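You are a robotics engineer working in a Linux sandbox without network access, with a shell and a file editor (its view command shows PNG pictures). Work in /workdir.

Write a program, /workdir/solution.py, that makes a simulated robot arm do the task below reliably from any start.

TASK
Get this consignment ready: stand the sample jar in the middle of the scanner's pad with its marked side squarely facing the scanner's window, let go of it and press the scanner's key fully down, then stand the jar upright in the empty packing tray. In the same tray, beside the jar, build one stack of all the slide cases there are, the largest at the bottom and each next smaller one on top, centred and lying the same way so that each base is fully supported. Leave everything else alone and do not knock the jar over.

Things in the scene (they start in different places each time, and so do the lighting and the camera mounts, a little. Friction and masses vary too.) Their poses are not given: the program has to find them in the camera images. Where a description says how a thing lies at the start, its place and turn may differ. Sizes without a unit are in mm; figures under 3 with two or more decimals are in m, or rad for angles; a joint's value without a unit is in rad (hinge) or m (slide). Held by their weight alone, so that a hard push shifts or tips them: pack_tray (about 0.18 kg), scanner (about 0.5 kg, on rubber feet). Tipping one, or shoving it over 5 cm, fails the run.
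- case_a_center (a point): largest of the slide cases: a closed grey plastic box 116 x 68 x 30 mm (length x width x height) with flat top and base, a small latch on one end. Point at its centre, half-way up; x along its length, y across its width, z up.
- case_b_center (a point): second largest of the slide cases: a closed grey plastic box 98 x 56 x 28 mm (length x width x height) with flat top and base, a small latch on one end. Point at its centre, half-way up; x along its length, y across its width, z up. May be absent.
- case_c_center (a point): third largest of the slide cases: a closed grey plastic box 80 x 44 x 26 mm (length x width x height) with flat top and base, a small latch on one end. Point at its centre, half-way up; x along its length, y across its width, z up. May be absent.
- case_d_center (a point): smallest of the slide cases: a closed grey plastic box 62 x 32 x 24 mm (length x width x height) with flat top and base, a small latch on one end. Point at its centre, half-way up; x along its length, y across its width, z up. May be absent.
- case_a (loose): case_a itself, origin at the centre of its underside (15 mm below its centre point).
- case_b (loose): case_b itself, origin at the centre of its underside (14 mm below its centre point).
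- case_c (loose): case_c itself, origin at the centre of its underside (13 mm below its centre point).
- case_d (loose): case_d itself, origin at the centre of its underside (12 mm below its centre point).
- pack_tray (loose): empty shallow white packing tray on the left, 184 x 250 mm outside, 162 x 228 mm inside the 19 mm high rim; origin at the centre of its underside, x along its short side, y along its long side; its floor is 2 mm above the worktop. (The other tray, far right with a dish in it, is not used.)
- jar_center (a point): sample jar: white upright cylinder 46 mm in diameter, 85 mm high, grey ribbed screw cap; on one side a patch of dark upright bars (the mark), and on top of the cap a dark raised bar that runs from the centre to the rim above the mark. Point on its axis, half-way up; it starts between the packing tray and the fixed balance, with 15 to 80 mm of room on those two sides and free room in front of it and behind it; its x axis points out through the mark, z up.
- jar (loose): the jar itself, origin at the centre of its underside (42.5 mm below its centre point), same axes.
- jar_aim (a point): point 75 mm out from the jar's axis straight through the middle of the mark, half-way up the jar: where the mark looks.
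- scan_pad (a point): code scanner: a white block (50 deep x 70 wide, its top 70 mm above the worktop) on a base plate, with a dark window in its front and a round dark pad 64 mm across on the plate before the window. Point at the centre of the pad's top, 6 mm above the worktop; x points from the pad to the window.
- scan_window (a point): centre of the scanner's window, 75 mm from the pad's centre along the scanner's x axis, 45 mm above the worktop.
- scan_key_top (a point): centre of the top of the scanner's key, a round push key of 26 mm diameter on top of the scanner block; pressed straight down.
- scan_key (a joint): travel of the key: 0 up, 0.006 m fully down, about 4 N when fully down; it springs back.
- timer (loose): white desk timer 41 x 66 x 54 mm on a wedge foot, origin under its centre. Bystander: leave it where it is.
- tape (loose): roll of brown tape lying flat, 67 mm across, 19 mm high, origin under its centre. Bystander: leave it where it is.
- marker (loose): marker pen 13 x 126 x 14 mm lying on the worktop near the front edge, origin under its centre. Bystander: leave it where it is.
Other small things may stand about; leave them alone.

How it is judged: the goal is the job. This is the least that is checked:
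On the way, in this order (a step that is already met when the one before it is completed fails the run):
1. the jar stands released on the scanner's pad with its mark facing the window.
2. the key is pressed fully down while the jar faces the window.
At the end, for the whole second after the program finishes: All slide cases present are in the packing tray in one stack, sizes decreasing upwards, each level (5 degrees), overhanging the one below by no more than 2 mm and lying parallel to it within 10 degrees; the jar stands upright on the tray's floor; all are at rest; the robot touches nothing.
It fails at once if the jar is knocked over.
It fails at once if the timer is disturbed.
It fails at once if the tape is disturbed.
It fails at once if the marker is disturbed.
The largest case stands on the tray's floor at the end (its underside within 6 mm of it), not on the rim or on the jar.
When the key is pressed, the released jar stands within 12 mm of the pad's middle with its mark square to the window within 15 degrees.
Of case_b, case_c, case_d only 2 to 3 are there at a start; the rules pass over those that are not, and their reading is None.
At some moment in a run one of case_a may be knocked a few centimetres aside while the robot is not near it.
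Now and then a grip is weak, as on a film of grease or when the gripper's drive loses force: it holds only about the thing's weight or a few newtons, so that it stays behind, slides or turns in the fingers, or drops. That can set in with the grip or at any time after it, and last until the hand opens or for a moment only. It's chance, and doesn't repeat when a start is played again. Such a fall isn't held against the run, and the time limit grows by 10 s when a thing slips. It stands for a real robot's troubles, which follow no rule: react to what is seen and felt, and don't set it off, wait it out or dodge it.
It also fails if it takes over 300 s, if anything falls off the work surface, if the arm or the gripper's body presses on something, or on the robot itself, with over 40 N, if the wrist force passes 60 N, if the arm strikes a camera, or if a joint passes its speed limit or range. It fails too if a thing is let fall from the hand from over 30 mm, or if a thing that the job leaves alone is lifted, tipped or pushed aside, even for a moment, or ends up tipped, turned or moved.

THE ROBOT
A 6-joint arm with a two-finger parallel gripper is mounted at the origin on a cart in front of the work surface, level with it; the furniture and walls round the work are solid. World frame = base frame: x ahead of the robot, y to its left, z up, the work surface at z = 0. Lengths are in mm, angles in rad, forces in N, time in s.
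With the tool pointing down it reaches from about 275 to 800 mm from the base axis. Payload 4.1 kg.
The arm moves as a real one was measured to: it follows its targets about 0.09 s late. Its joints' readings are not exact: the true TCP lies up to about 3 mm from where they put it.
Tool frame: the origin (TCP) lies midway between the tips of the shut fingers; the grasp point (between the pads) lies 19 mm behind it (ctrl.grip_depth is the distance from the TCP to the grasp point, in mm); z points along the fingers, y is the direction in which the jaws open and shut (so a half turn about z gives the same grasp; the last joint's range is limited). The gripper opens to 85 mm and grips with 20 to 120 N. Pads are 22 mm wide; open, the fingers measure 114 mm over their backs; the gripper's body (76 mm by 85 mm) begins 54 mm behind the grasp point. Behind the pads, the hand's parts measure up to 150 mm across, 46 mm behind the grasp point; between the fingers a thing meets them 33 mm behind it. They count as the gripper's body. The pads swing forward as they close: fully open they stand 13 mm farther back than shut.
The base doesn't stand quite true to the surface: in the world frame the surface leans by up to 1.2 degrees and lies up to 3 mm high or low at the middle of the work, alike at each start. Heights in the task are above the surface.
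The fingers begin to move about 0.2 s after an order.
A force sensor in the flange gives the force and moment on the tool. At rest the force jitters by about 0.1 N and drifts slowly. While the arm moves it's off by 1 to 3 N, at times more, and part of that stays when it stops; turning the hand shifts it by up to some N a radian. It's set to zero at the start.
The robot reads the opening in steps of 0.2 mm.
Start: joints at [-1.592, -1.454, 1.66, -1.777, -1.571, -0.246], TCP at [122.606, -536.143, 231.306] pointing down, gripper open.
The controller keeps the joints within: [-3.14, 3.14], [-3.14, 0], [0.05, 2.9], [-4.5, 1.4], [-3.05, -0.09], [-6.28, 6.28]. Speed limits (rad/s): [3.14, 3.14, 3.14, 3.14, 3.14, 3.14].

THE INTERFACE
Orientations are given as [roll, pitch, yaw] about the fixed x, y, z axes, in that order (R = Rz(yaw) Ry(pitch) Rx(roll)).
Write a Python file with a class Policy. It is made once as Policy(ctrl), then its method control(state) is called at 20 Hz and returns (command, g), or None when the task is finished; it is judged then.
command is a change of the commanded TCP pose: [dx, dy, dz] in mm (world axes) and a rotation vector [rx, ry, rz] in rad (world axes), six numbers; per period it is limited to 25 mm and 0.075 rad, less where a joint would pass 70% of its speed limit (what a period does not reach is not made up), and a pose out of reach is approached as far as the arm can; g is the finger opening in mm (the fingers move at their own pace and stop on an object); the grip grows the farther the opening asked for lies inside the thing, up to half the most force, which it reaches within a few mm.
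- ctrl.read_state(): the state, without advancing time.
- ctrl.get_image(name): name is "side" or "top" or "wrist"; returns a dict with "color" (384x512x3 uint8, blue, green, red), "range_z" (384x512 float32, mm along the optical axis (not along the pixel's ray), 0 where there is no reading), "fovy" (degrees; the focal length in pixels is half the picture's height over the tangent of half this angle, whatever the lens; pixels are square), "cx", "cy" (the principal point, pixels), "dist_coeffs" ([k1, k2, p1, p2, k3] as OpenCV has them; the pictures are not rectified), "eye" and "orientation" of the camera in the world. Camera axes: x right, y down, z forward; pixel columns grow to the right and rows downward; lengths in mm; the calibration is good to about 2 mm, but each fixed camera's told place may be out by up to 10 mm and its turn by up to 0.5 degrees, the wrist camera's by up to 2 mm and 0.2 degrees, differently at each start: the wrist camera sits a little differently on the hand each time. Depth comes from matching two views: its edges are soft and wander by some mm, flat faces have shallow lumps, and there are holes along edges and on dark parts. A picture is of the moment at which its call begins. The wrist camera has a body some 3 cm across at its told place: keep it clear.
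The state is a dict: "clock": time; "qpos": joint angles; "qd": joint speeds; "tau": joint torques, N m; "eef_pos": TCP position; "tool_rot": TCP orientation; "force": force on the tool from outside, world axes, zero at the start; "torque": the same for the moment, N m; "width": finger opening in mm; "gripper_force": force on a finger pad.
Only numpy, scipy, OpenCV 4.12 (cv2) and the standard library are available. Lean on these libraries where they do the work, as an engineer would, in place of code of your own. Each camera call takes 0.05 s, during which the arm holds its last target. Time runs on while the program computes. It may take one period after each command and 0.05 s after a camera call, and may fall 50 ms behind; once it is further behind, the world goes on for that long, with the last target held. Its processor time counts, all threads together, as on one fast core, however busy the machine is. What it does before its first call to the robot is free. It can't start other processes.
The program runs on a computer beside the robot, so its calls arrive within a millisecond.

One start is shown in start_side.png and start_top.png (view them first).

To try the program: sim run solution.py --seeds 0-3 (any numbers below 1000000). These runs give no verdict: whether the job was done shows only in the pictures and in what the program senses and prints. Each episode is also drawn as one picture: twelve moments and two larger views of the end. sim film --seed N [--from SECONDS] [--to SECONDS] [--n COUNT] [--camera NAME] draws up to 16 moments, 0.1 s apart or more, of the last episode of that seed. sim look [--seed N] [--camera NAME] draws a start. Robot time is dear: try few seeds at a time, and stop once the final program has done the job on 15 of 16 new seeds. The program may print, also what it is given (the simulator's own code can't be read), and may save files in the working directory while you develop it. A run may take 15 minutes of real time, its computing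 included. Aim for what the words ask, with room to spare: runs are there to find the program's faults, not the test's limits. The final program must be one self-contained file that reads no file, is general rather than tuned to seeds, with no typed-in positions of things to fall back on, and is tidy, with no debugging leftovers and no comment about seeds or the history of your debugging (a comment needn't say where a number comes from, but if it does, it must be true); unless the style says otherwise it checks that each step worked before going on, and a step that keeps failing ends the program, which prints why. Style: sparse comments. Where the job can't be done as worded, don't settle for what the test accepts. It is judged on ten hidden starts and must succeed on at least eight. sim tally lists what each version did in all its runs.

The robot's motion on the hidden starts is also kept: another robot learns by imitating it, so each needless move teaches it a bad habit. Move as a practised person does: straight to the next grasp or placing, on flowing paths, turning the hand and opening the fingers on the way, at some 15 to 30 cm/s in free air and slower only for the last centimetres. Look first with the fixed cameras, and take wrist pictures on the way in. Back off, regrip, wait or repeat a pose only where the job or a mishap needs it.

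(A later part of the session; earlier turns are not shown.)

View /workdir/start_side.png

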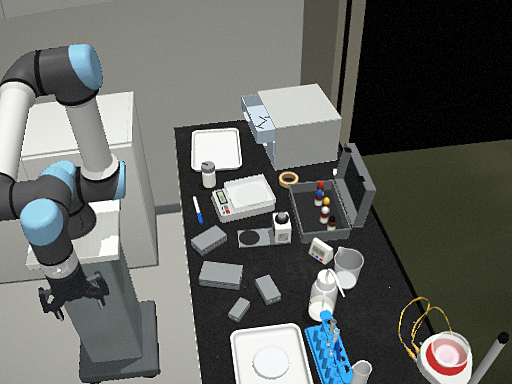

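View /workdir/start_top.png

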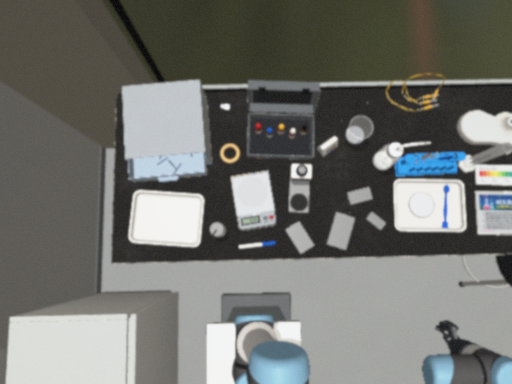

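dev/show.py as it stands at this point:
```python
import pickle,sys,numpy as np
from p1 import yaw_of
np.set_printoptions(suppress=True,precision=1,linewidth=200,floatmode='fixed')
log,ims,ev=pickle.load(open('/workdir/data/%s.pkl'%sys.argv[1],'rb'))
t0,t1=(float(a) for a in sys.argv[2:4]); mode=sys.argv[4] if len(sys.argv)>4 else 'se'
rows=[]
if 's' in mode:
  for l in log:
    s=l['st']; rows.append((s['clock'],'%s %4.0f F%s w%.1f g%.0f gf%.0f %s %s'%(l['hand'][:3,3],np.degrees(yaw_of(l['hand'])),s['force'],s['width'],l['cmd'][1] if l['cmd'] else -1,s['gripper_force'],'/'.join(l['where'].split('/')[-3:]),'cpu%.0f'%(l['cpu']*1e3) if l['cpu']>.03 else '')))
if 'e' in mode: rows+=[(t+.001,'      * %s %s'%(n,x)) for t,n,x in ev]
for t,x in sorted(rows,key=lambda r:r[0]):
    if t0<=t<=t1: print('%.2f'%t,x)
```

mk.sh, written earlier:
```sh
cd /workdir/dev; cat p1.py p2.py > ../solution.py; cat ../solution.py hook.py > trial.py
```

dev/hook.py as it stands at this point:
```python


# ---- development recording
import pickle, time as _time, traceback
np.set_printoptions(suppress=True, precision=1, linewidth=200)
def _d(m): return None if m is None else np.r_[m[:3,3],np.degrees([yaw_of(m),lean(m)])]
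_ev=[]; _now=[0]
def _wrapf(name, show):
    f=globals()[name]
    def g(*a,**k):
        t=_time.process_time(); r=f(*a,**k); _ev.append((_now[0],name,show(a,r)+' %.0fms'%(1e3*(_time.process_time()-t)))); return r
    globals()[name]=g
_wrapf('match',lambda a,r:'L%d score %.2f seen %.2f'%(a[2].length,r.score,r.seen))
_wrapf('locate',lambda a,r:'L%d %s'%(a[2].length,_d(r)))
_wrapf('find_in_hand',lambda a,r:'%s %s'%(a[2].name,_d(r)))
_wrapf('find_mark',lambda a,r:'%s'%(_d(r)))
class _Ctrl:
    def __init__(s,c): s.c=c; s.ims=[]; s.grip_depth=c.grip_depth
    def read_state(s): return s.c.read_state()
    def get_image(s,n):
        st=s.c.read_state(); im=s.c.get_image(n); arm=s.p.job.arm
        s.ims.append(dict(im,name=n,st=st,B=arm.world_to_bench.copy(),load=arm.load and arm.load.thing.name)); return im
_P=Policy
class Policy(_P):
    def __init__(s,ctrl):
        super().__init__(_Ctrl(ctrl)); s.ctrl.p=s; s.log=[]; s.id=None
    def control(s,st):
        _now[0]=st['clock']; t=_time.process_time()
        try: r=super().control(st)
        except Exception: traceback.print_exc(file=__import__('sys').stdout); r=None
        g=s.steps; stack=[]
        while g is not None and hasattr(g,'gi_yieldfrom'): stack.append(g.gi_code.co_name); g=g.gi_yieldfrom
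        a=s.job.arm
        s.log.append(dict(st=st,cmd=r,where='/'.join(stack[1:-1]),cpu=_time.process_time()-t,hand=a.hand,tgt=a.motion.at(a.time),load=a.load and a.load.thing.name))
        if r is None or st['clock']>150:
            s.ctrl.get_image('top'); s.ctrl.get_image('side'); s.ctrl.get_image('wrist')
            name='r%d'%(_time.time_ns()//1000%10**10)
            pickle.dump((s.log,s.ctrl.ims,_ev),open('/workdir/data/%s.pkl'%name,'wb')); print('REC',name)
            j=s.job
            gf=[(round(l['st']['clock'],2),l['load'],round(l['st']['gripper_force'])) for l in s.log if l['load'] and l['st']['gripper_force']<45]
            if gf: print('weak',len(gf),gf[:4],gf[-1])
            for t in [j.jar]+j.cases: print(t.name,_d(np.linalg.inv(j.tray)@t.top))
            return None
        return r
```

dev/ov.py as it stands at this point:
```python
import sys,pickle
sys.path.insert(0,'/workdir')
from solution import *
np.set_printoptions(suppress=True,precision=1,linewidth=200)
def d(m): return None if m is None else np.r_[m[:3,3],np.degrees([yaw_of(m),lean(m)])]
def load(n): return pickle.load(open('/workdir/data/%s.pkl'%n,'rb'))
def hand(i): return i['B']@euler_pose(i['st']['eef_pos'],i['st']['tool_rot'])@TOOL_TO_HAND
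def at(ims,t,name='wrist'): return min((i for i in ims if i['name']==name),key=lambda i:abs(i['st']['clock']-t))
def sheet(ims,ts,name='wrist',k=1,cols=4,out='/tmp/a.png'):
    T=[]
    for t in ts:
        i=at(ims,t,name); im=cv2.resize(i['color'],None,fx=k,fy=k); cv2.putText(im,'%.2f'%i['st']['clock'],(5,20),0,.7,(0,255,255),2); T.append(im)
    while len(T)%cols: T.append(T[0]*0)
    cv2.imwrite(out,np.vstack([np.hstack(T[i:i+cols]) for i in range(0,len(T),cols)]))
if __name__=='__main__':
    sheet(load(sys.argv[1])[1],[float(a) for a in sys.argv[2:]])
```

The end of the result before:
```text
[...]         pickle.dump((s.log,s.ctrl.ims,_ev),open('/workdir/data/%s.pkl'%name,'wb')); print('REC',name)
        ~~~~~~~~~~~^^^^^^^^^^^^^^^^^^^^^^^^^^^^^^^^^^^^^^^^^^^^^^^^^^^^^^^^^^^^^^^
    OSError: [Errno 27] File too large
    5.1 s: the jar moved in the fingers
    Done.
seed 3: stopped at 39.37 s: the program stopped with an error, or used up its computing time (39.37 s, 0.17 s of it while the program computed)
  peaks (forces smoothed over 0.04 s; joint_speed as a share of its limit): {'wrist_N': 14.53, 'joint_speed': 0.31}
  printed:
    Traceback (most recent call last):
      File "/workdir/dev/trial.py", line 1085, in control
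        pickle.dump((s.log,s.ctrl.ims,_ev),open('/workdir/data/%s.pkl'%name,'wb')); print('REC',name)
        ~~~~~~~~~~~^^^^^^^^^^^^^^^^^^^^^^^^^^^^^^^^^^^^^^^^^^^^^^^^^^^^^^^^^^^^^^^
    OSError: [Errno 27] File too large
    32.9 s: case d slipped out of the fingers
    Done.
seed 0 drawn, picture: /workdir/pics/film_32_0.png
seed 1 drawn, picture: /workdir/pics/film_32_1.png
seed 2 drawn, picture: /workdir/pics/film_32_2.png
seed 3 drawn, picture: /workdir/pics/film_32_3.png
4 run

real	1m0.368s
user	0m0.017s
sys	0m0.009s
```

```bash
cd /workdir; ls -la data | tail -7; rm data/r*.pkl; cd dev; python3 - <<'E'
s=open('hook.py').read()
s=s.replace("            pickle.dump((s.log","""            for i in s.ctrl.ims:
                i['color']=cv2.imencode('.jpg',i['color'],[cv2.IMWRITE_JPEG_QUALITY,95])[1]; i['range_z']=cv2.imencode('.png',np.rint(np.minimum(i['range_z'],6000)*8).astype('u2'))[1]
            pickle.dump((s.log""")
open('hook.py','w').write(s)
s=open('ov.py').read()
s=s.replace("def load(n): return pickle.load(open('/workdir/data/%s.pkl'%n,'rb'))","""def load(n):
    r=pickle.load(open('/workdir/data/%s.pkl'%n,'rb'))
    for i in r[1]: i['color']=cv2.imdecode(i['color'],1); i['range_z']=cv2.imdecode(i['range_z'],-1).astype('f4')/8
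    return r""")
open('ov.py','w').write(s)
E
cat > ends.py <<'E'
import cv2,sys,numpy as np,glob,os
T=[]
for s in sys.argv[1:]:
    f=max(glob.glob('/workdir/pics/film_*_%s.png'%s),key=os.path.getmtime); im=cv2.imread(f)[675:]
    t=np.hstack([cv2.resize(im[:,:600],(480,360)),cv2.resize(im[150:330,690:1050],(600,360))[:, :480]]); cv2.putText(t,s,(5,350),0,1,(0,255,255),2); T.append(t)
if len(T)%2: T.append(T[0]*0)
cv2.imwrite('/tmp/e.png',np.vstack([np.hstack(T[i:i+2]) for i in range(0,len(T),2)]))
E
sh mk.sh; python3 ends.py 0 1 2 3; cd ..; sim run dev/trial.py --seeds 4-11 | grep -v picture
```

View /tmp/e.png

```text
-rw-r--r-- 1 agent agent  6883730 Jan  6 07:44 start_1799221474010542478.pkl
-rw-r--r-- 1 agent agent  6883730 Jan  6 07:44 start_1799221474755207294.pkl
-rw-r--r-- 1 agent agent  6883730 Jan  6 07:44 start_1799221476172278810.pkl
-rw-r--r-- 1 agent agent  6883730 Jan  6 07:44 start_1799221478585028966.pkl
-rw-r--r-- 1 agent agent  6883730 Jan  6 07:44 start_1799221478886406218.pkl
-rw-r--r-- 1 agent agent  6883730 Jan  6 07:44 start_1799221480128214894.pkl
-rw-r--r-- 1 agent agent  6883730 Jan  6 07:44 start_1799221480814738663.pkl
seed 4: ran (40.38 s, 0.38 s of it while the program computed)
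  peaks (forces smoothed over 0.04 s; joint_speed as a share of its limit): {'wrist_N': 14.12, 'joint_speed': 0.38}
  printed:
    Done.
    REC r2377054930
    the jar [ 0.6 71.7 68.  -4.2  0. ]
    case a [  -0.6  -42.4   12.9 -179.9    0. ]
    case c [ -1.2 -43.8  38.9  -0.2   0. ]
    case d [  -1.   -43.    62.8 -179.9    0. ]
seed 5: ran (38.68 s, 0.38 s of it while the program computed)
  peaks (forces smoothed over 0.04 s; joint_speed as a share of its limit): {'wrist_N': 16.06, 'joint_speed': 0.32}
  printed:
    11.7 s: the jar moved in the fingers
    Done.
    REC r2375971947
    weak 2 [(11.19, 'the jar', 25), (11.24, 'the jar', 10)] (11.24, 'the jar', 10)
    the jar [  0.4  72.3  67.9 -17.6   0. ]
    case a [ 29.4 -50.4  12.9   8.9   0. ]
    case b [  29.1  -51.7   40.9 -171.     0. ]
    case c [  29.   -50.    66.8 -170.8    0. ]
seed 6: ran (38.32 s, 0.37 s of it while the program computed)
  peaks (forces smoothed over 0.04 s; joint_speed as a share of its limit): {'wrist_N': 17.22, 'joint_speed': 0.54}
  printed:
    14.6 s: case a has moved by 41 mm
    Done.
    REC r2374165488
    weak 38 [(4.33, 'the jar', 28), (4.43, 'the jar', 23), (4.48, 'the jar', 23), (4.53, 'the jar', 22)] (6.38, 'the jar', 23)
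    the jar [  0.6  72.2  67.6 -13.4   0. ]
    case a [ -1.3 -42.4  12.8 179.7   0. ]
    case b [ -1.6 -42.2  40.6 179.7   0. ]
    case d [ -0.9 -41.7  64.7  -0.8   0. ]
seed 7: ran (39.58 s, 0.38 s of it while the program computed)
  peaks (forces smoothed over 0.04 s; joint_speed as a share of its limit): {'wrist_N': 17.85, 'joint_speed': 0.54}
  printed:
    15.6 s: case a has moved by 55 mm
    Done.
    REC r2377493051
    the jar [ 0.4 72.1 66.  12.8  0. ]
    case a [ -0.1 -43.1  11.3 180.    0. ]
    case c [  -0.6  -44.2   37.3 -179.5    0. ]
    case d [  0.  -43.9  61.3   0.8   0. ]
seed 8: ran (45.87 s, 0.42 s of it while the program computed)
  peaks (forces smoothed over 0.04 s; joint_speed as a share of its limit): {'wrist_N': 15.43, 'joint_speed': 0.49}
  printed:
    Done.
    REC r2453753646
    the jar [  0.4  71.9  69.  -16.    0. ]
    case a [ -0.4 -42.8  13.8 179.4   0. ]
    case b [  3.7 -36.7  41.8 178.8   0. ]
    case c [  3.6 -37.1  67.9  -1.8   0. ]
    case d [  4.1 -37.5  91.8 177.7   0. ]
seed 9: ran (45.88 s, 0.42 s of it while the program computed)
  peaks (forces smoothed over 0.04 s; joint_speed as a share of its limit): {'wrist_N': 14.15, 'joint_speed': 0.55}
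  printed:
    Done.
    REC r2457403065
    the jar [ 0.1 71.8 69.3  3.   0. ]
    case a [ -0.5 -41.7  13.8   0.3   0. ]
    case b [ -0.6 -41.3  41.8  -0.4   0. ]
    case c [ -0.7 -40.7  67.9  -0.6   0. ]
    case d [ -0.8 -39.5  92.    0.8   0. ]
seed 10: ran (45.57 s, 0.47 s of it while the program computed)
  peaks (forces smoothed over 0.04 s; joint_speed as a share of its limit): {'wrist_N': 14.4, 'joint_speed': 0.55}
  printed:
    Done.
    REC r2430161214
    the jar [ 0.6 72.2 67.3 -7.2  0. ]
    case a [  -0.6  -42.7   12.2 -179.9    0. ]
    case b [ -0.5 -43.7  40.3   0.3   0. ]
    case c [  -0.6  -43.9   66.3 -178.5    0. ]
    case d [  -0.2  -43.7   90.3 -179.4    0. ]
seed 11: ran (40.02 s, 0.37 s of it while the program computed)
  peaks (forces smoothed over 0.04 s; joint_speed as a share of its limit): {'wrist_N': 14.26, 'joint_speed': 0.57}
  printed:
    26.1 s: case b moved in the fingers
    26.2 s: case b slipped out of the fingers
    Done.
    REC r2447109258
    weak 54 [(4.18, 'the jar', 27), (4.23, 'the jar', 23), (4.28, 'the jar', 22), (4.33, 'the jar', 22)] (26.08, 'case b', 0)
    the jar [  0.   71.4  69.2 -22.3   0. ]
    case a [ -0.9 -42.8  13.7 179.4   0. ]
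    case b [ -5.  -37.9  41.8  -0.8   0. ]
    case c [ -4.9 -36.8  68.  179.4   0. ]
8 run
```

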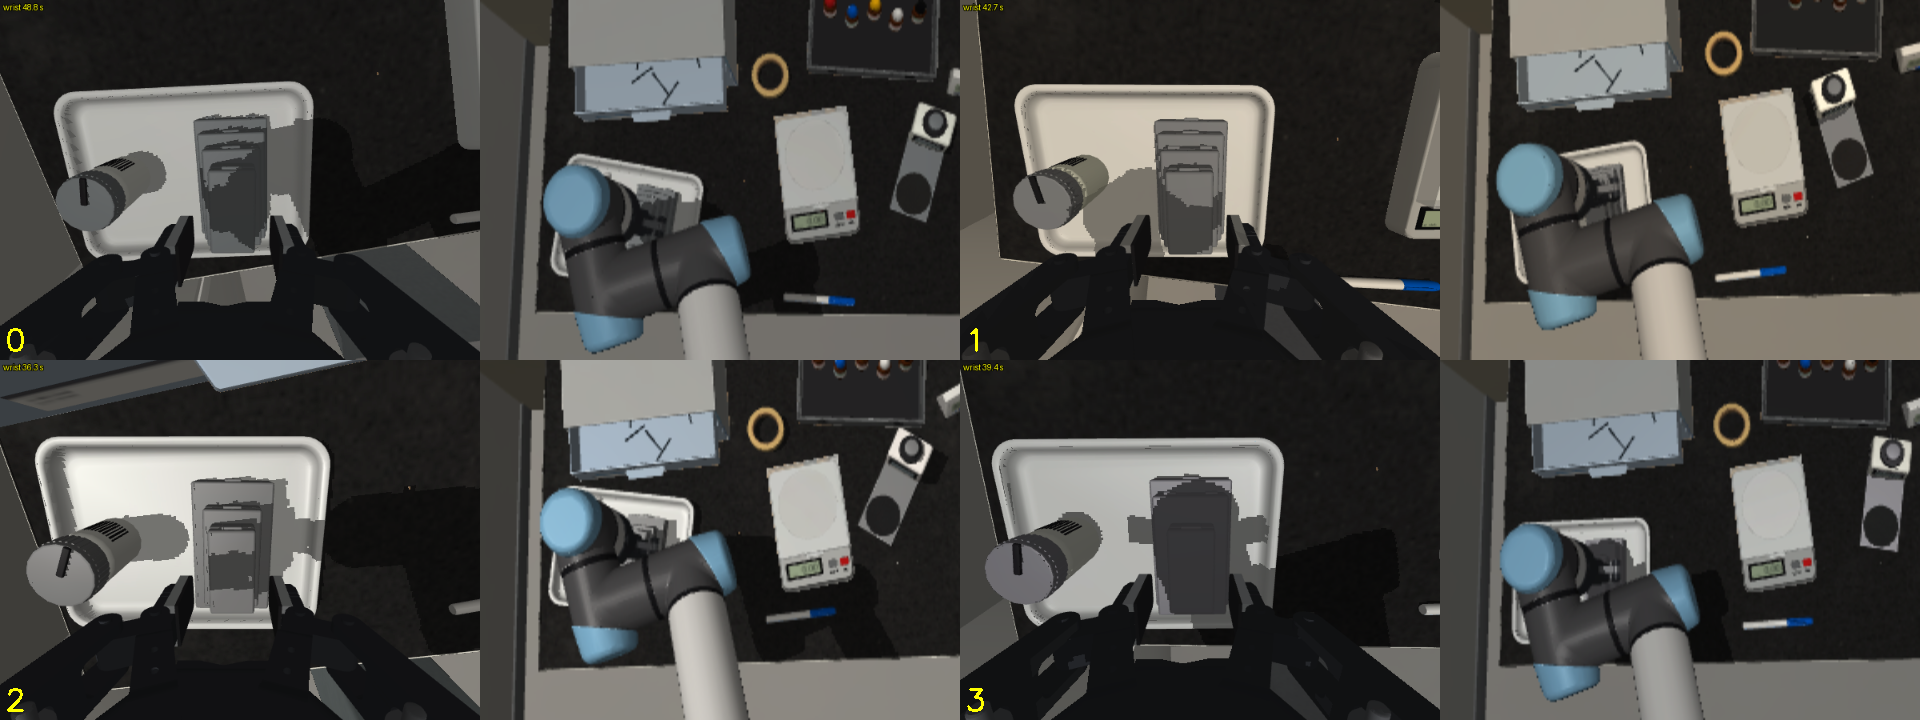

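```bash
cd /workdir/dev; python3 ends.py 5 8 11 6; python3 show.py r2453753646 20 46 e | grep -E "locate L(116|98)"; echo; python3 show.py r2447109258 20 46 e | grep -E "locate L(116|98)"; python3 show.py r2447109258 25.4 29 s
```

View /tmp/e.png

```text
20.20       * locate L116 [529.5  90.5 146.6 155.3   0.1] 4ms
20.50       * locate L116 [516.6 173.  142.  167.1   0.1] 4ms
20.80       * locate L116 [503.1 254.8  95.1 179.3   0. ] 4ms
22.00       * locate L116 [ 496.6  298.9   32.6 -175.5    0.2] 12ms
23.70       * locate L98 [ 462.  -170.6   27.4  164.     0. ] 8ms
24.05       * locate L98 [ 460.1 -172.9   27.3  163.7    0.2] 8ms
25.30       * locate L98 [ 460.  -170.4   59.3  163.8    0.1] 4ms
25.90       * locate L98 [470.2 -40.3 116.3 169.5   0.1] 8ms
26.40       * locate L98 [481.2  98.9 113.2 176.    0.1] 4ms
26.40       * locate L116 None 8ms
26.70       * locate L98 [487.6 182.7 103.1 179.9   0.1] 4ms
26.70       * locate L116 [ 495.9  297.    32.8 -175.6    0.2] 8ms
27.00       * locate L98 [ 493.4  262.    93.5 -176.9    0. ] 4ms
27.00       * locate L116 None 8ms
28.25       * locate L98 [ 496.2  297.3   60.7 -176.4    0.2] 10ms
33.80       * locate L98 None 4ms
34.10       * locate L98 [ 500.8  302.4   60.7 -176.3    0.1] 10ms
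34.40       * locate L98 [ 499.5  303.4   60.8 -176.3    0.2] 8ms

20.23       * locate L116 [530.4  70.3 147.9 159.8   0. ] 4ms
20.53       * locate L116 [524.5 153.7 147.3 164.7   0. ] 4ms
20.83       * locate L116 [518.8 235.5 109.9 170.    0. ] 4ms
21.98       * locate L116 [516.2 273.3  32.9 172.2   0.1] 12ms
24.48       * locate L98 [ 474.7 -416.4   28.1  141.3    0. ] 12ms
24.83       * locate L98 [ 473.6 -418.1   28.1  141.5    0.2] 8ms
26.08       * locate L98 None 0ms
26.08       * locate L98 [ 471.9 -416.3   28.1  141.9    0.3] 4ms
26.88       * locate L98 [ 472.  -417.8   28.3  -38.4    0.1] 28ms
27.18       * locate L98 [ 472.3 -417.4   27.9  -38.6    0.1] 8ms
28.43       * locate L98 [ 471.6 -415.1   60.2  -38.5    0. ] 4ms
29.03       * locate L98 [ 480.  -285.2  118.9  -32.5    0.1] 8ms
29.63       * locate L98 [ 490.6 -117.8  118.9  -24.9    0.2] 4ms
30.28       * locate L98 [502.2  63.8 118.9 -17.1   0.2] 4ms
30.28       * locate L116 None 8ms
30.58       * locate L98 [507.6 147.2 116.2 -13.2   0.2] 4ms
30.58       * locate L116 [514.9 272.1  32.7 171.6   0.1] 12ms
30.88       * locate L98 [512.4 229.7 100.2 -10.    0. ] 4ms
30.88       * locate L116 None 8ms
32.08       * locate L98 [515.  272.2  60.9  -8.8   0.1] 12ms
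36.13       * locate L98 None 4ms
36.43       * locate L98 [511.  277.2  60.7  -8.8   0.1] 8ms
36.73       * locate L98 [511.4 277.5  60.8  -8.7   0.3] 8ms
25.43 [ 473.4 -417.9    2.0]  -38 F[ 1.2 -0.3 -0.6] w72.1 g41 gf0 stack/pick/fingers 
25.48 [ 473.4 -417.9    0.8]  -38 F[ 1.1 -0.4  0.0] w72.1 g41 gf0 stack/pick/fingers 
25.53 [ 473.5 -418.0    0.5]  -38 F[ 0.8 -0.7  0.7] w66.3 g41 gf0 stack/pick/fingers 
25.58 [ 473.5 -418.1    0.5]  -38 F[ 0.7 -0.2  1.0] w59.0 g41 gf0 stack/pick/fingers 
25.63 [ 473.8 -418.4    1.0]  -38 F[ 2.0 -1.0  0.6] w54.9 g41 gf67 stack/pick/fingers 
25.68 [ 473.7 -418.3    0.9]  -38 F[ 1.3 -0.4  4.1] w54.9 g41 gf67 put/approach/until 
25.73 [ 473.7 -418.3    0.9]  -38 F[ 1.7 -0.8  3.0] w54.9 g41 gf67 put/approach/until 
25.78 [ 473.6 -418.1    0.9]  -38 F[ 1.3 -0.2 -0.4] w54.9 g41 gf67 put/approach/until 
25.83 [ 473.5 -418.0    1.6]  -38 F[ 1.1 -0.1 -2.0] w54.9 g41 gf67 put/approach/until 
25.88 [ 473.4 -417.8    3.7]  -38 F[ 1.0 -0.0 -1.4] w55.6 g41 gf30 put/approach/until 
25.93 [ 473.4 -417.8    7.9]  -38 F[ 1.7 -0.0 -1.6] w55.8 g41 gf13 put/approach/until 
25.98 [ 473.4 -417.8   14.3]  -38 F[ 0.1 -0.6 -1.1] w55.8 g41 gf8 put/approach/until 
26.03 [ 473.4 -417.5   22.9]  -38 F[ 0.4 -1.1 -1.9] w55.8 g41 gf3 put/approach/look 
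26.08 [ 473.5 -416.2   33.2]  -38 F[ 0.3 -0.7 -2.1] w49.6 g41 gf0 put/approach/until 
26.18 [ 474.4 -410.0   54.5]  -38 F[ 1.1 -2.9 -2.3] w41.0 g85 gf0 pick/search/fingers 
26.23 [ 474.3 -403.0   65.0]  -38 F[ 0.5 -2.5 -1.0] w41.0 g85 gf0 pick/search/fingers 
26.28 [ 475.1 -394.4   78.1]  -38 F[ 0.5 -0.7  0.5] w41.0 g85 gf0 pick/search/fingers 
26.33 [ 475.9 -386.3   90.6]  -37 F[1.7 0.4 0.7] w41.0 g85 gf0 pick/search/fingers 
26.38 [ 476.5 -380.1  102.1]  -37 F[ 0.7 -0.2  0.5] w41.0 g85 gf0 pick/search/fingers 
26.43 [ 476.8 -376.5  112.2]  -37 F[1.9 1.2 1.4] w46.9 g85 gf0 pick/search/fingers 
26.48 [ 476.9 -375.6  120.7]  -37 F[0.7 1.9 1.9] w54.2 g85 gf0 pick/search/fingers 
26.53 [ 476.7 -377.2  127.3]  -37 F[1.8 1.2 1.6] w61.5 g85 gf0 pick/search/fingers 
26.58 [ 476.3 -381.2  131.9]  -37 F[1.2 1.2 1.6] w68.7 g85 gf0 pick/search/fingers 
26.63 [ 475.6 -387.2  134.3]  -37 F[1.0 0.6 1.5] w75.5 g85 gf0 pick/search/fingers 
26.68 [ 474.8 -394.2  135.0]  -37 F[ 0.6 -0.4  0.3] w81.9 g85 gf0 pick/search/fingers 
26.73 [ 474.0 -400.7  135.2]  -37 F[ 1.4 -0.1  0.7] w84.8 g85 gf0 pick/search/look 
26.78 [ 473.3 -405.7  135.2]  -37 F[ 1.0 -0.9  0.2] w85.0 g85 gf0 stack/pick/search 
26.88 [ 472.7 -409.9  134.9]  -37 F[ 0.7 -0.6 -0.1] w85.0 g72 gf0 pick/approach/until cpu38
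26.93 [ 472.7 -410.3  134.9]  -37 F[1.0 0.1 0.1] w85.0 g72 gf0 pick/approach/until 
26.98 [ 472.7 -410.6  134.7]  -37 F[1.3 0.8 0.5] w85.0 g72 gf0 pick/approach/until 
27.03 [ 472.7 -412.0  133.9]  -37 F[1.0 0.7 1.2] w85.0 g72 gf0 pick/approach/until 
27.08 [ 472.5 -414.3  131.5]  -38 F[ 0.9 -0.8  1.8] w85.0 g72 gf0 pick/approach/until 
27.13 [ 472.3 -416.4  126.9]  -38 F[ 1.4 -1.6  2.4] w79.4 g72 gf0 pick/approach/look 
27.18 [ 472.3 -417.7  119.8]  -38 F[ 1.9 -0.3  3.1] w73.1 g72 gf0 stack/pick/until 
27.28 [ 471.9 -417.6  101.2]  -38 F[0.7 0.7 3.5] w72.1 g72 gf0 stack/pick/until 
27.33 [ 472.4 -418.2   90.8]  -38 F[ 0.7 -0.7  1.4] w72.1 g72 gf0 stack/pick/until 
27.38 [ 472.3 -417.9   77.2]  -38 F[ 0.3 -0.1  0.5] w72.1 g72 gf0 stack/pick/until 
27.43 [ 472.3 -417.7   63.6]  -39 F[ 1.0  0.3 -0.2] w72.1 g72 gf0 stack/pick/until 
27.48 [ 472.3 -417.6   50.4]  -39 F[1.2 0.1 0.0] w72.1 g72 gf0 stack/pick/until 
27.53 [ 472.3 -417.4   37.8]  -39 F[ 1.0  0.6 -0.2] w72.1 g72 gf0 stack/pick/until 
27.58 [ 472.3 -417.3   26.5]  -39 F[ 1.0 -1.0 -1.3] w72.1 g72 gf0 stack/pick/until 
27.63 [ 472.2 -417.2   17.0]  -39 F[ 0.6 -1.7 -0.1] w72.1 g41 gf0 stack/pick/fingers 
27.68 [ 472.1 -417.2    9.6]  -39 F[ 1.1  0.0 -0.7] w72.1 g41 gf0 stack/pick/fingers 
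27.73 [ 472.1 -417.1    4.6]  -39 F[ 0.8 -0.2 -0.7] w72.1 g41 gf0 stack/pick/fingers 
27.78 [ 472.1 -417.2    1.8]  -39 F[ 0.3  0.3 -0.1] w72.1 g41 gf0 stack/pick/fingers 
27.83 [ 472.1 -417.2    0.6]  -39 F[ 0.5 -0.4 -0.1] w72.1 g41 gf0 stack/pick/fingers 
27.88 [ 472.2 -417.3    0.3]  -39 F[ 1.1 -0.1  0.3] w66.3 g41 gf0 stack/pick/fingers 
27.93 [ 472.3 -417.3    0.4]  -39 F[0.9 0.1 0.9] w59.0 g41 gf0 stack/pick/fingers 
27.98 [ 472.5 -417.7    0.9]  -39 F[ 1.5 -0.5  0.3] w54.9 g41 gf67 stack/pick/fingers 
28.03 [ 472.4 -417.5    0.7]  -39 F[0.8 0.0 3.9] w54.9 g41 gf68 put/approach/until 
28.08 [ 472.4 -417.5    0.7]  -39 F[ 1.4 -0.6  2.5] w54.9 g41 gf68 put/approach/until 
28.13 [ 472.4 -417.4    0.8]  -39 F[ 0.8 -0.0 -0.5] w54.9 g41 gf67 put/approach/until 
28.18 [ 472.2 -417.2    1.4]  -39 F[ 0.4 -0.1 -2.1] w54.9 g41 gf67 put/approach/until 
28.23 [ 472.1 -417.1    3.6]  -39 F[ 0.6  0.1 -2.0] w54.9 g41 gf67 put/approach/until 
28.28 [ 472.1 -417.0    7.7]  -39 F[ 0.8  0.1 -1.6] w54.9 g41 gf67 put/approach/until 
28.33 [ 472.1 -417.0   14.1]  -39 F[ 1.1 -0.3 -2.2] w54.9 g41 gf67 put/approach/until 
28.38 [ 472.1 -416.7   22.6]  -39 F[-0.1 -0.6 -2.8] w54.9 g41 gf67 put/approach/look 
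28.43 [ 472.2 -415.4   32.9]  -39 F[ 0.6 -1.9 -4.0] w54.9 g41 gf67 put/approach/until 
28.53 [ 473.1 -409.3   54.2]  -38 F[ 0.4 -2.5 -2.9] w54.9 g41 gf67 put/approach/until 
28.58 [ 473.0 -402.2   63.3]  -38 F[-0.2 -1.4 -1.4] w54.9 g41 gf67 put/approach/until 
28.63 [ 473.9 -392.9   73.5]  -37 F[ 0.6 -1.1  0.1] w54.9 g41 gf67 put/approach/until 
28.68 [ 474.7 -381.8   81.4]  -37 F[ 1.4 -1.1  0.6] w54.9 g41 gf67 put/approach/until 
28.73 [ 475.6 -369.1   86.8]  -36 F[ 1.1 -0.9  0.5] w54.9 g41 gf67 put/approach/until 
28.78 [ 476.5 -355.6   89.9]  -36 F[ 0.4 -1.2  0.4] w54.9 g41 gf67 put/approach/until 
28.83 [ 477.4 -341.6   91.3]  -35 F[ 1.3 -0.6 -0.8] w54.9 g41 gf67 put/approach/until 
28.88 [ 478.2 -327.6   91.7]  -35 F[ 0.7 -1.2 -0.1] w54.9 g41 gf67 put/approach/until 
28.93 [ 479.0 -313.6   91.7]  -34 F[ 2.7 -0.8 -0.9] w54.9 g41 gf67 put/approach/until 
28.98 [ 479.9 -299.5   91.6]  -33 F[ 1.8 -0.1 -0.4] w54.9 g41 gf67 put/approach/look
```

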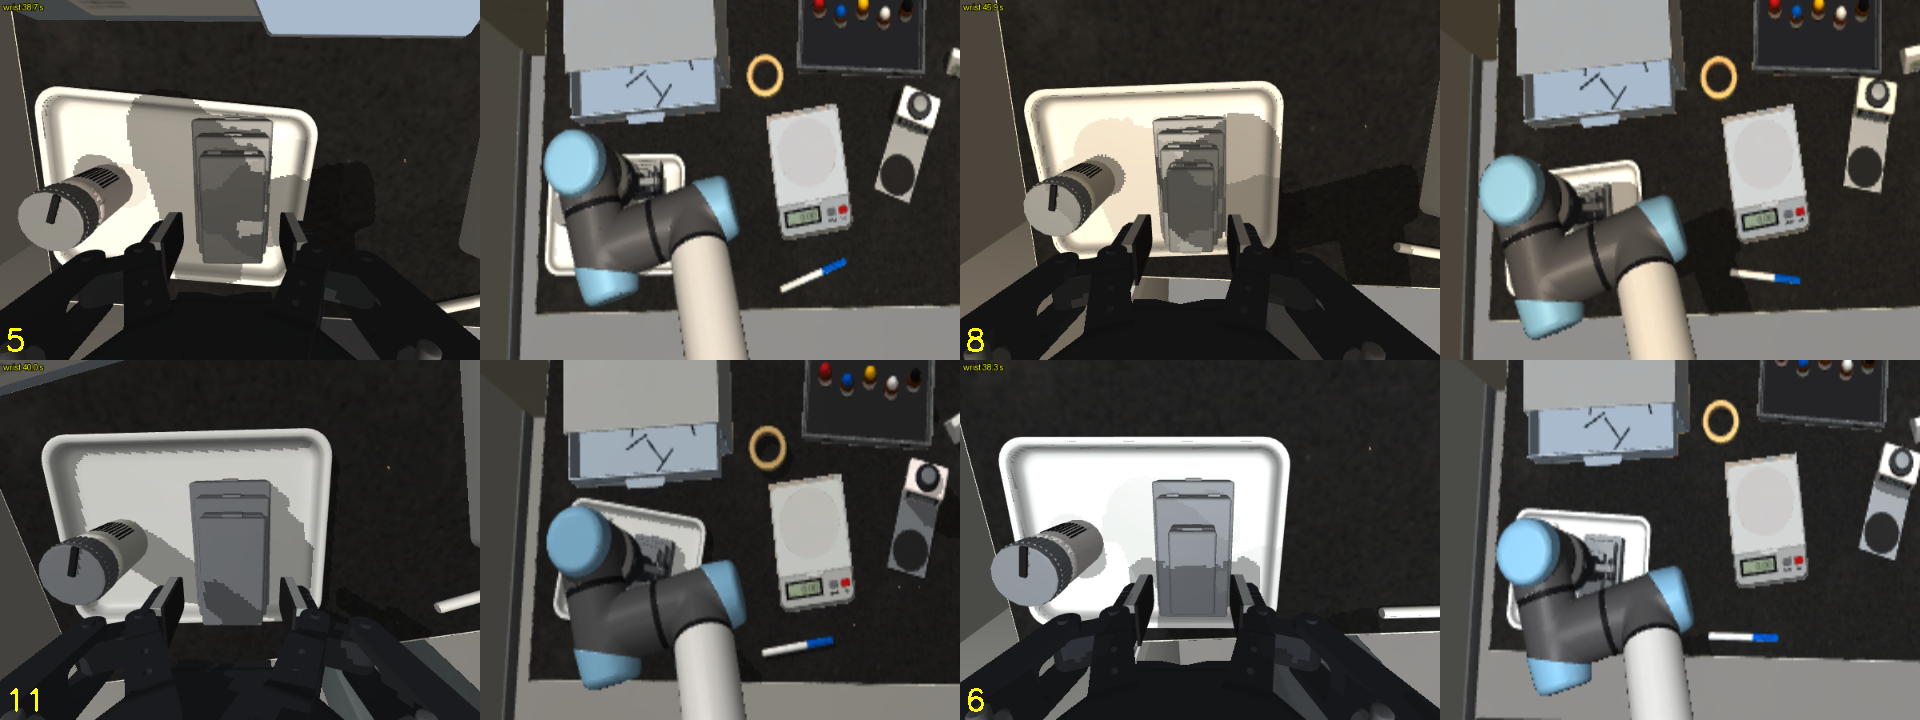

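```bash
cd /workdir/dev; cat > t4.py <<'E'
from ov import *
TH={n[-1]:Thing(n,Outline(l,w),h) for n,l,w,h in CASES}
for n,g,t0,t1 in (('r2453753646',(496.2,297.3,32.7,4.),28,46),('r2447109258',(515,272.2,32.7,-8.5),31.5,41)):
    log,ims,ev=load(n); print(n)
    for i in ims:
        if i['name']=='wrist' and t0<i['st']['clock']<t1:
            v=View('wrist',i,i['B']); o=[]
            for k,z in (('a',0),('b',28)):
                G=pose(g[0],g[1],g[2]+z,np.radians(g[3])); m=match(v,G,TH[k].face,16,.15)
                r=snap(v,m.pose,TH[k].face,TH[k].height); o+=[k,'%.2f %.2f'%(m.score,m.seen),d(r)[:4]]
            if m.seen>.1: print('%.2f'%i['st']['clock'],*o)
    for i in ims:
        if i['name']=='top':
            v=View('top',i,np.eye(4)); v.pose=np.linalg.inv(v.worktop())@v.pose; print(i['st']['clock'],d(survey_tray(v)))
sheet(ims,[30.58,32.08,36.43,36.73,38,41],k=1.3,cols=3)
E
python3 t4.py
```

View /tmp/a.png

```text
r2453753646
28.25 a 0.96 0.41 [496.6 298.5  32.7   4.6] b 0.94 0.80 [496.2 297.5  60.7   3.5]
33.80 a 0.88 0.24 [484.1 300.8  32.7   4.6] b 0.82 0.15 [480.8 288.2  60.7  12.6]
34.10 a 0.91 0.43 [499.2 303.2  32.7   4. ] b 0.89 1.00 [500.7 302.5  60.7   3.5]
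34.40 a 0.88 0.36 [499.  304.8  32.7   4.7] b 0.96 0.60 [499.5 303.4  60.7   3.7]
35.65 a 0.93 0.42 [499.9 304.4  32.7   5.3] b 0.94 0.44 [499.5 304.6  60.7   3.7]
41.90 a 0.91 0.38 [500.3 302.7  32.7   4.5] b 0.96 0.32 [500.6 298.6  60.7   4.3]
42.20 a 0.91 0.42 [499.7 303.2  32.7   5.6] b 0.90 0.47 [498.8 303.2  60.7   3.7]
42.50 a 0.82 0.37 [499.3 307.6  32.7   1.8] b 0.93 0.37 [499.1 305.4  60.7   3.1]
43.75 a 0.94 0.37 [499.5 304.7  32.7   4.9] b 0.91 0.41 [499.3 305.   60.7   4.2]
44.25 a 0.92 0.44 [499.2 304.7  32.7   4.9] b 0.87 0.49 [499.3 305.2  60.7   4.2]
0.0 [493.1 330.2  19.    4.4   0. ]
Traceback (most recent call last):
ValueError: not enough values to unpack (expected 2, got 0)

During handling of the above exception, another exception occurred:

Traceback (most recent call last):
  File "/workdir/dev/t4.py", line 14, in <module>
    v=View('top',i,np.eye(4)); v.pose=np.linalg.inv(v.worktop())@v.pose; print(i['st']['clock'],d(survey_tray(v)))
                                      ~~~~~~~~~~~~~^^^^^^^^^^^^^
numpy.linalg.LinAlgError: 0-dimensional array given. Array must be at least two-dimensional
```

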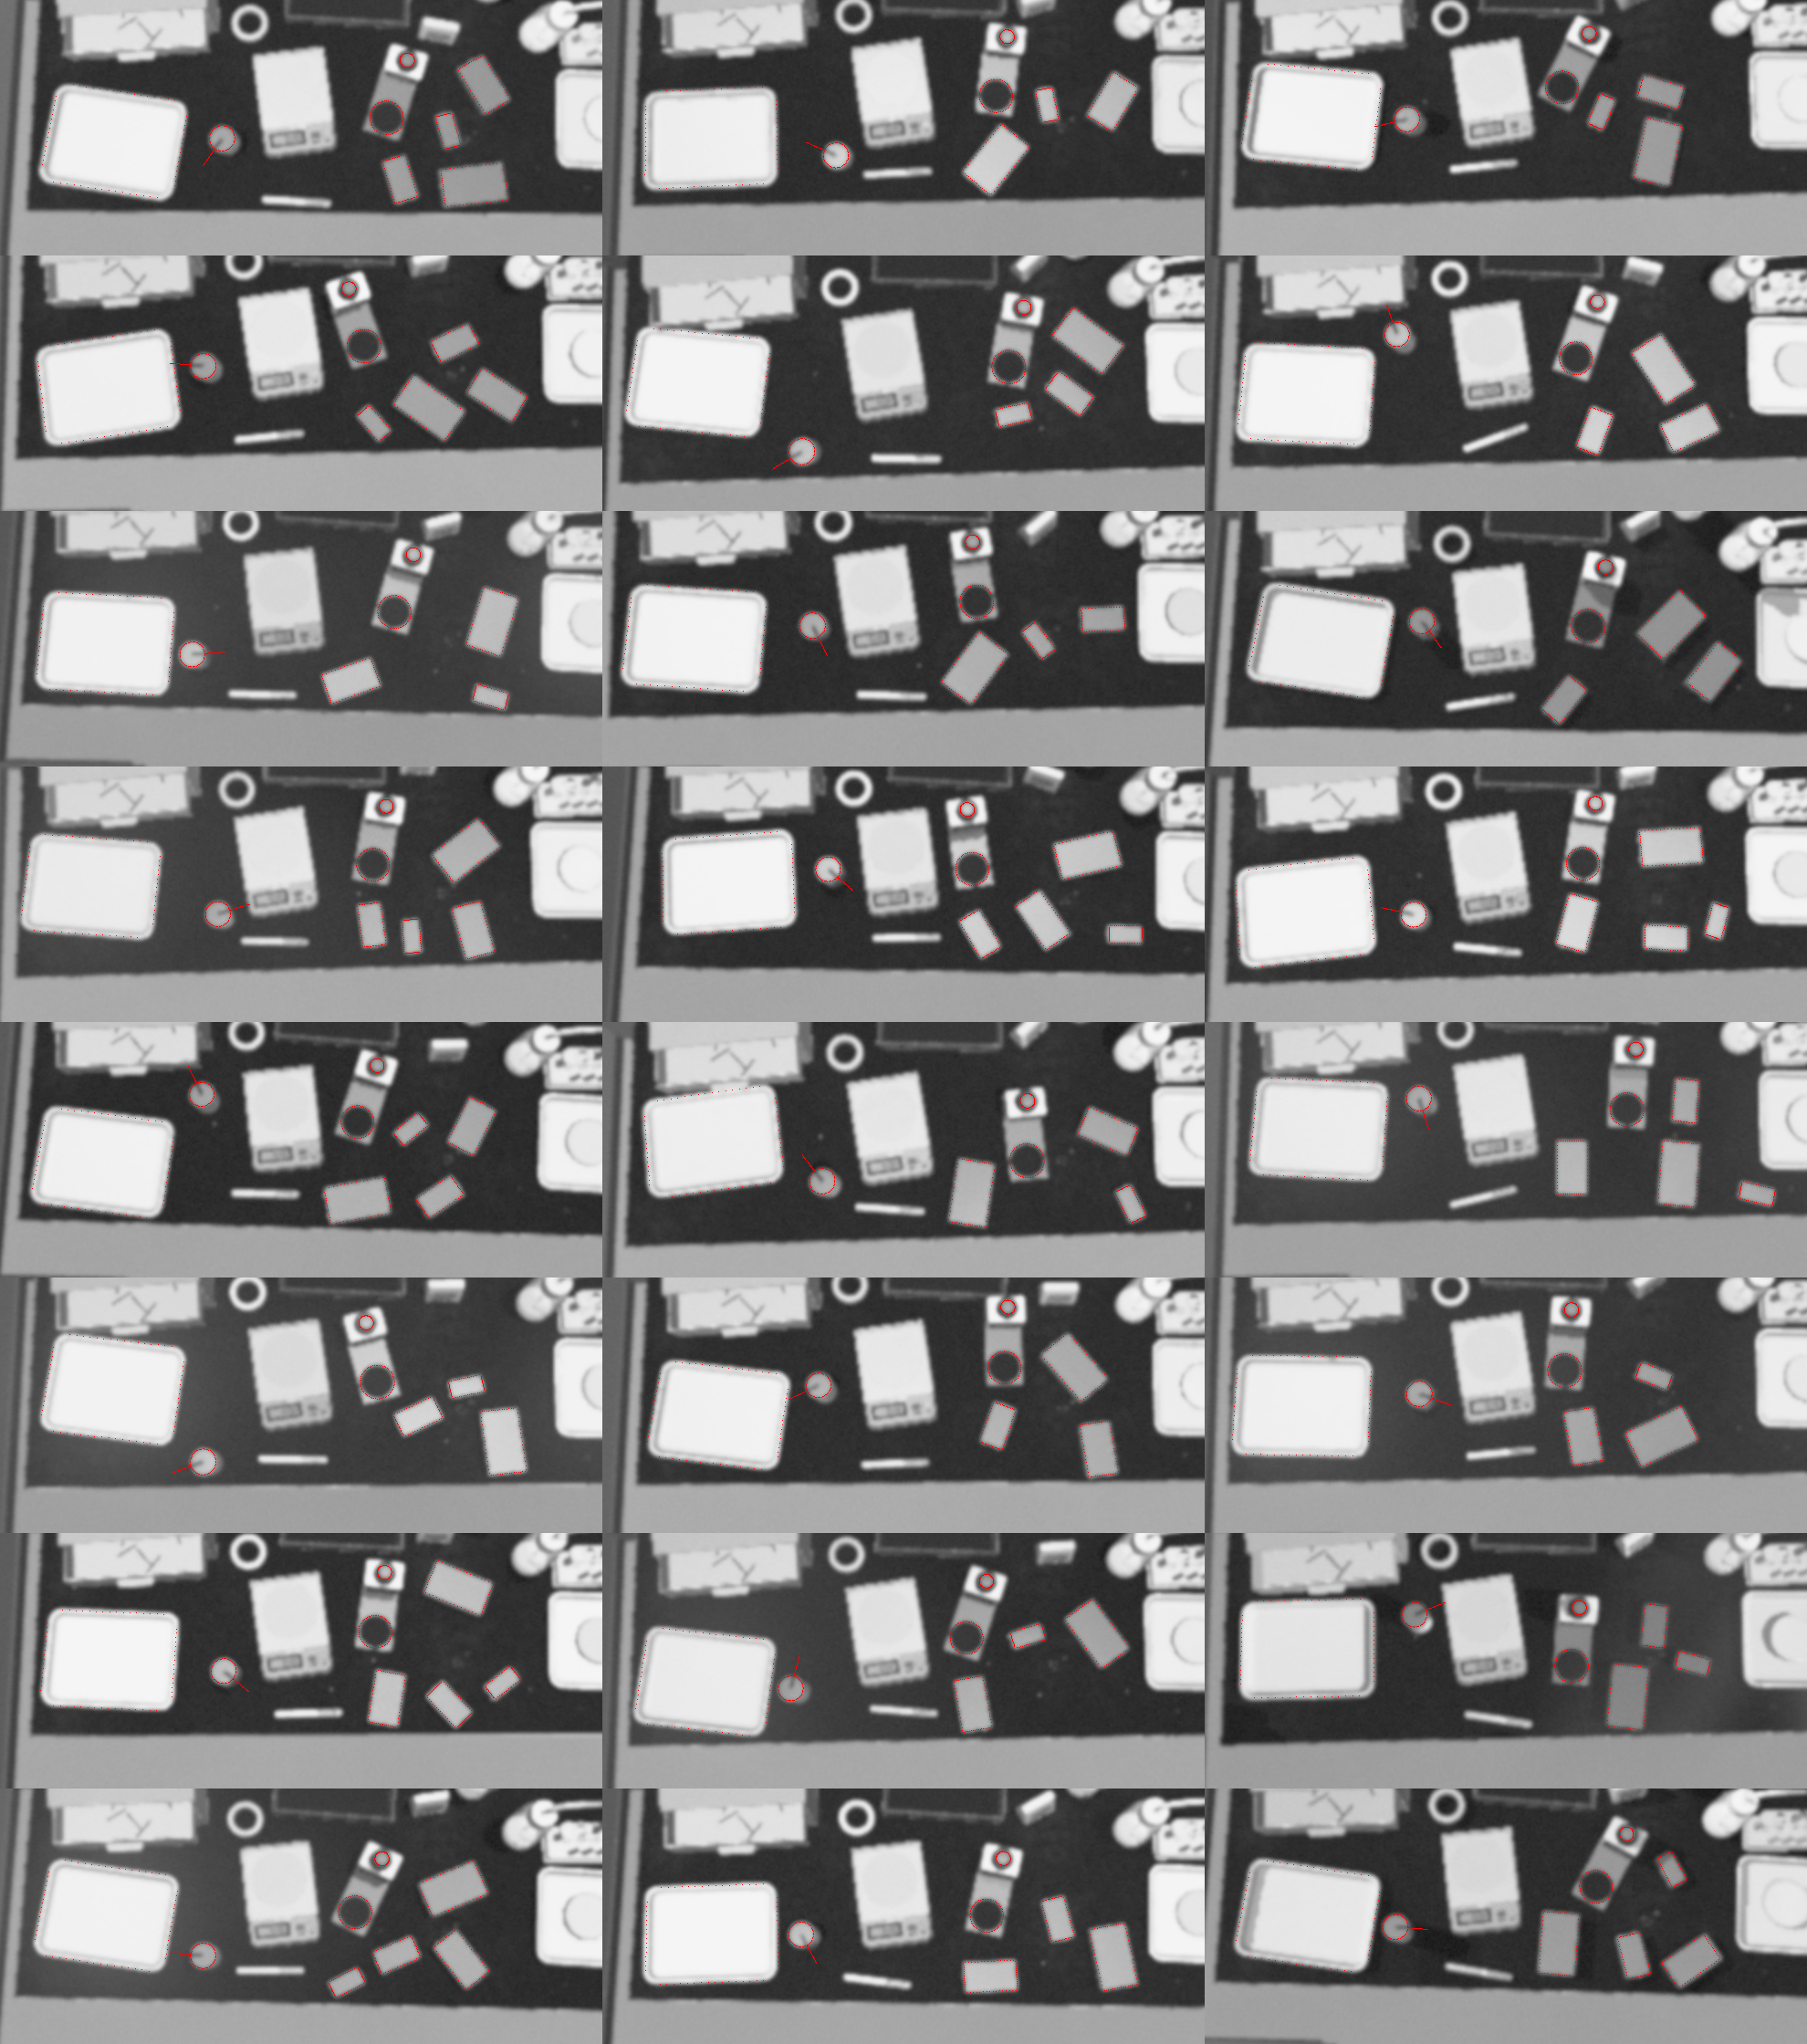

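```bash
cd /workdir/dev; python3 show.py r2374165488 4 6.6 e | grep in_hand;python3 show.py r2447109258 4 7 e | grep in_hand; python3 show.py r2447109258 3.9 7.2 s | awk 'NR<12||NR%4==0'; python3 show.py r2375971947 10.8 12.5 | grep -v -E "match|locate|mark"
```

```text
4.33       * find_in_hand the jar [  1.1  -0.6  29.8 -52.4   0. ] 0ms
5.13       * find_in_hand the jar [  1.1  -0.6  29.8 -52.5   0. ] 0ms
5.43       * find_in_hand the jar [  1.1  -0.6  29.8 -52.6   0. ] 0ms
5.73       * find_in_hand the jar [  1.1  -0.6  29.8 -52.7   0. ] 2ms
4.38       * find_in_hand the jar [   0.9   -0.5   29.8 -110.3    0. ] 4ms
4.98       * find_in_hand the jar [   0.7   -0.4   29.8 -109.5    0. ] 4ms
5.63       * find_in_hand the jar [   0.8   -0.7   29.8 -108.7    0. ] 4ms
5.93       * find_in_hand the jar [   0.7   -0.6   29.7 -110.     0. ] 4ms
6.23       * find_in_hand the jar [   0.7   -0.6   29.5 -109.8    0. ] 4ms
3.93 [553.3 119.2  55.6]  -35 F[ 1.8 -0.1  2.0] w44.5 g30 gf61 present_jar/pick/fingers 
3.98 [553.3 119.2  55.6]  -35 F[2.1 0.3 3.6] w44.5 g30 gf62 put/approach/until 
4.03 [553.3 119.2  55.6]  -35 F[2.1 0.5 3.0] w44.5 g30 gf62 put/approach/until 
4.08 [553.2 119.2  55.6]  -35 F[ 1.3  0.4 -0.8] w44.5 g30 gf61 put/approach/until 
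4.13 [552.9 119.2  56.3]  -35 F[ 1.0  0.0 -2.0] w44.5 g30 gf61 put/approach/until 
4.18 [552.8 119.2  58.4]  -35 F[ 0.7 -0.0 -2.8] w45.2 g30 gf27 put/approach/until 
4.23 [552.7 119.2  62.6]  -35 F[ 1.2  0.6 -2.7] w45.4 g30 gf23 put/approach/until 
4.28 [552.7 119.2  69.0]  -35 F[ 0.7  0.2 -3.7] w45.4 g30 gf22 put/approach/until 
4.33 [552.8 118.9  77.5]  -35 F[ 1.1 -0.4 -3.0] w45.4 g30 gf22 put/approach/look 
4.38 [552.8 118.1  87.8]  -34 F[ 1.6  0.9 -3.3] w45.4 g30 gf22 put/approach/until 
4.48 [553.6 114.2 108.9]  -33 F[ 1.9  2.5 -2.4] w45.4 g30 gf22 put/approach/until 
4.53 [553.0 110.2 118.2]  -31 F[ 0.9  1.6 -0.8] w45.4 g30 gf22 put/approach/until 
4.73 [553.8  82.2 144.4]  -19 F[ 0.7  0.8 -0.6] w45.4 g30 gf22 put/approach/until 
4.93 [553.9  48.9 146.1]   -5 F[ 2.2  0.5 -1.4] w45.4 g30 gf22 put/approach/look 
5.18 [554.4  11.8 146.1]   11 F[ 1.3  2.2 -0.6] w45.4 g30 gf22 put/approach/until 
5.38 [554.9 -26.0 146.0]   27 F[ 1.5  1.6 -0.5] w45.4 g30 gf22 put/approach/until 
5.58 [555.3 -59.6 146.0]   42 F[ 1.8  1.8 -0.3] w45.4 g30 gf22 put/approach/look 
5.83 [556.9 -97.6 146.3]   58 F[ 1.4  2.1 -1.2] w45.4 g30 gf22 put/approach/until 
6.08 [ 560.4 -140.2  136.8]   75 F[0.1 4.7 1.1] w45.4 g30 gf22 put/approach/until 
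6.33 [ 560.4 -180.9   99.8]   92 F[ 1.0  2.2 -0.9] w45.4 g30 gf21 present_jar/put/until 
6.53 [ 560.7 -189.8   72.3]   96 F[ 0.2  2.3 -2.1] w45.4 g30 gf21 present_jar/put/feel_down 
6.73 [ 560.8 -190.0   63.9]   97 F[ 0.7  3.4 -1.4] w45.4 g30 gf21 present_jar/put/feel_down 
6.93 [ 561.0 -190.2   62.2]   97 F[0.8 2.8 1.6] w45.4 g59 gf22 present_jar/put/fingers 
7.13 [ 560.9 -190.1   61.8]   97 F[0.1 3.3 0.3] w51.2 g59 gf0 present_jar/put/fingers 
10.84 [ 564.8 -172.8   61.8]  -27 F[-1.3 -0.9 -2.2] w44.5 g30 gf61 put/approach/until 
10.89 [ 564.7 -172.7   63.9]  -27 F[-1.2 -1.9 -2.8] w44.5 g30 gf61 put/approach/until 
10.94 [ 564.7 -172.7   68.1]  -27 F[-0.6 -1.9 -3.1] w44.5 g30 gf61 put/approach/until 
10.99 [ 564.7 -172.6   74.5]  -27 F[-0.8 -1.7 -2.9] w44.5 g30 gf61 put/approach/until 
11.04 [ 564.7 -172.3   83.0]  -27 F[-0.6 -1.9 -1.6] w44.5 g30 gf61 put/approach/look 
11.09 [ 564.6 -171.0   93.3]  -27 F[-0.4 -2.8 -3.9] w44.5 g30 gf61 put/approach/until 
11.09       * find_in_hand the jar [ 0.1 -0.7 29.5  5.5  0. ] 4ms
11.19 [ 564.6 -164.7  114.4]  -27 F[ 0.2 -5.2 -2.8] w45.2 g30 gf25 put/approach/until 
11.24 [ 563.4 -157.9  123.2]  -27 F[-0.4 -2.9 -1.3] w45.6 g30 gf10 put/approach/until 
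11.29 [ 562.8 -148.5  132.7]  -27 F[-1.2 -1.5 -0.8] w44.2 g30 gf63 put/approach/until 
11.34 [ 561.8 -137.3  139.7]  -27 F[-0.8 -2.6 -0.2] w44.2 g30 gf63 put/approach/until 
11.39 [ 560.6 -124.6  144.1]  -27 F[-1.3 -1.6 -0.2] w44.2 g30 gf63 put/approach/until 
11.44 [ 559.3 -111.1  146.5]  -27 F[-0.8 -1.9 -0.2] w44.2 g30 gf63 put/approach/until 
11.49 [558.0 -97.3 147.4]  -27 F[-1.6 -1.5 -1.2] w44.2 g30 gf63 put/approach/until 
11.54 [556.5 -83.3 147.6]  -27 F[-0.5 -2.5 -0.9] w44.2 g30 gf63 put/approach/until 
11.59 [555.2 -69.3 147.6]  -27 F[-0.1 -0.4 -1.1] w44.2 g30 gf63 put/approach/until 
11.64 [553.8 -55.4 147.6]  -27 F[-1.2 -1.9 -0.3] w44.2 g30 gf63 put/approach/look 
11.69 [552.5 -41.0 147.5]  -27 F[-1.3 -4.1 -0.3] w44.2 g30 gf63 put/approach/until 
11.69       * find_in_hand the jar [ 0.2 -0.5 25.4  5.9  0.9] 8ms
11.79 [549.8 -14.3 147.7]  -27 F[-1.5 -6.2 -1.4] w44.2 g30 gf63 put/approach/until 
11.84 [548.5  -1.1 148.1]  -27 F[-0.4 -2.7 -1.3] w44.2 g30 gf63 put/approach/until 
11.89 [547.0  14.0 149.1]  -27 F[-0.8 -2.0 -0.9] w44.2 g30 gf63 put/approach/until 
11.94 [545.6  28.6 150.3]  -27 F[-0.3 -1.2 -1.4] w44.2 g30 gf63 put/approach/until 
11.99 [544.2  42.8 151.4]  -27 F[ 0.4 -1.5 -1.0] w44.2 g30 gf63 put/approach/until 
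12.04 [542.9  56.8 151.8]  -27 F[-0.8 -1.4 -1.8] w44.2 g30 gf63 put/approach/until 
12.09 [541.6  70.8 151.6]  -27 F[-0.2 -1.3 -0.5] w44.2 g30 gf63 put/approach/until 
12.14 [540.2  84.7 150.7]  -27 F[-1.3 -1.2 -0.2] w44.2 g30 gf63 put/approach/until 
12.19 [538.8  98.7 149.2]  -27 F[-0.1 -1.8 -0.0] w44.2 g30 gf63 put/approach/until 
12.24 [537.5 112.6 147.2]  -27 F[-0.7 -2.3 -0.2] w44.2 g30 gf63 put/approach/until 
12.29 [536.1 126.5 144.8]  -27 F[-1.5 -1.4 -0.7] w44.2 g30 gf63 put/approach/until 
12.34 [534.8 140.5 142.2]  -27 F[-1.6 -1.4 -0.7] w44.2 g30 gf63 put/approach/until 
12.39 [533.4 154.4 139.6]  -27 F[-0.2 -2.7 -1.0] w44.2 g30 gf63 put/approach/until 
12.44 [532.1 168.3 137.0]  -27 F[-0.8 -1.9 -1.5] w44.2 g30 gf63 put/approach/until 
12.49 [530.7 182.2 134.3]  -27 F[-1.1 -1.6 -0.8] w44.2 g30 gf63 put/approach/until
```

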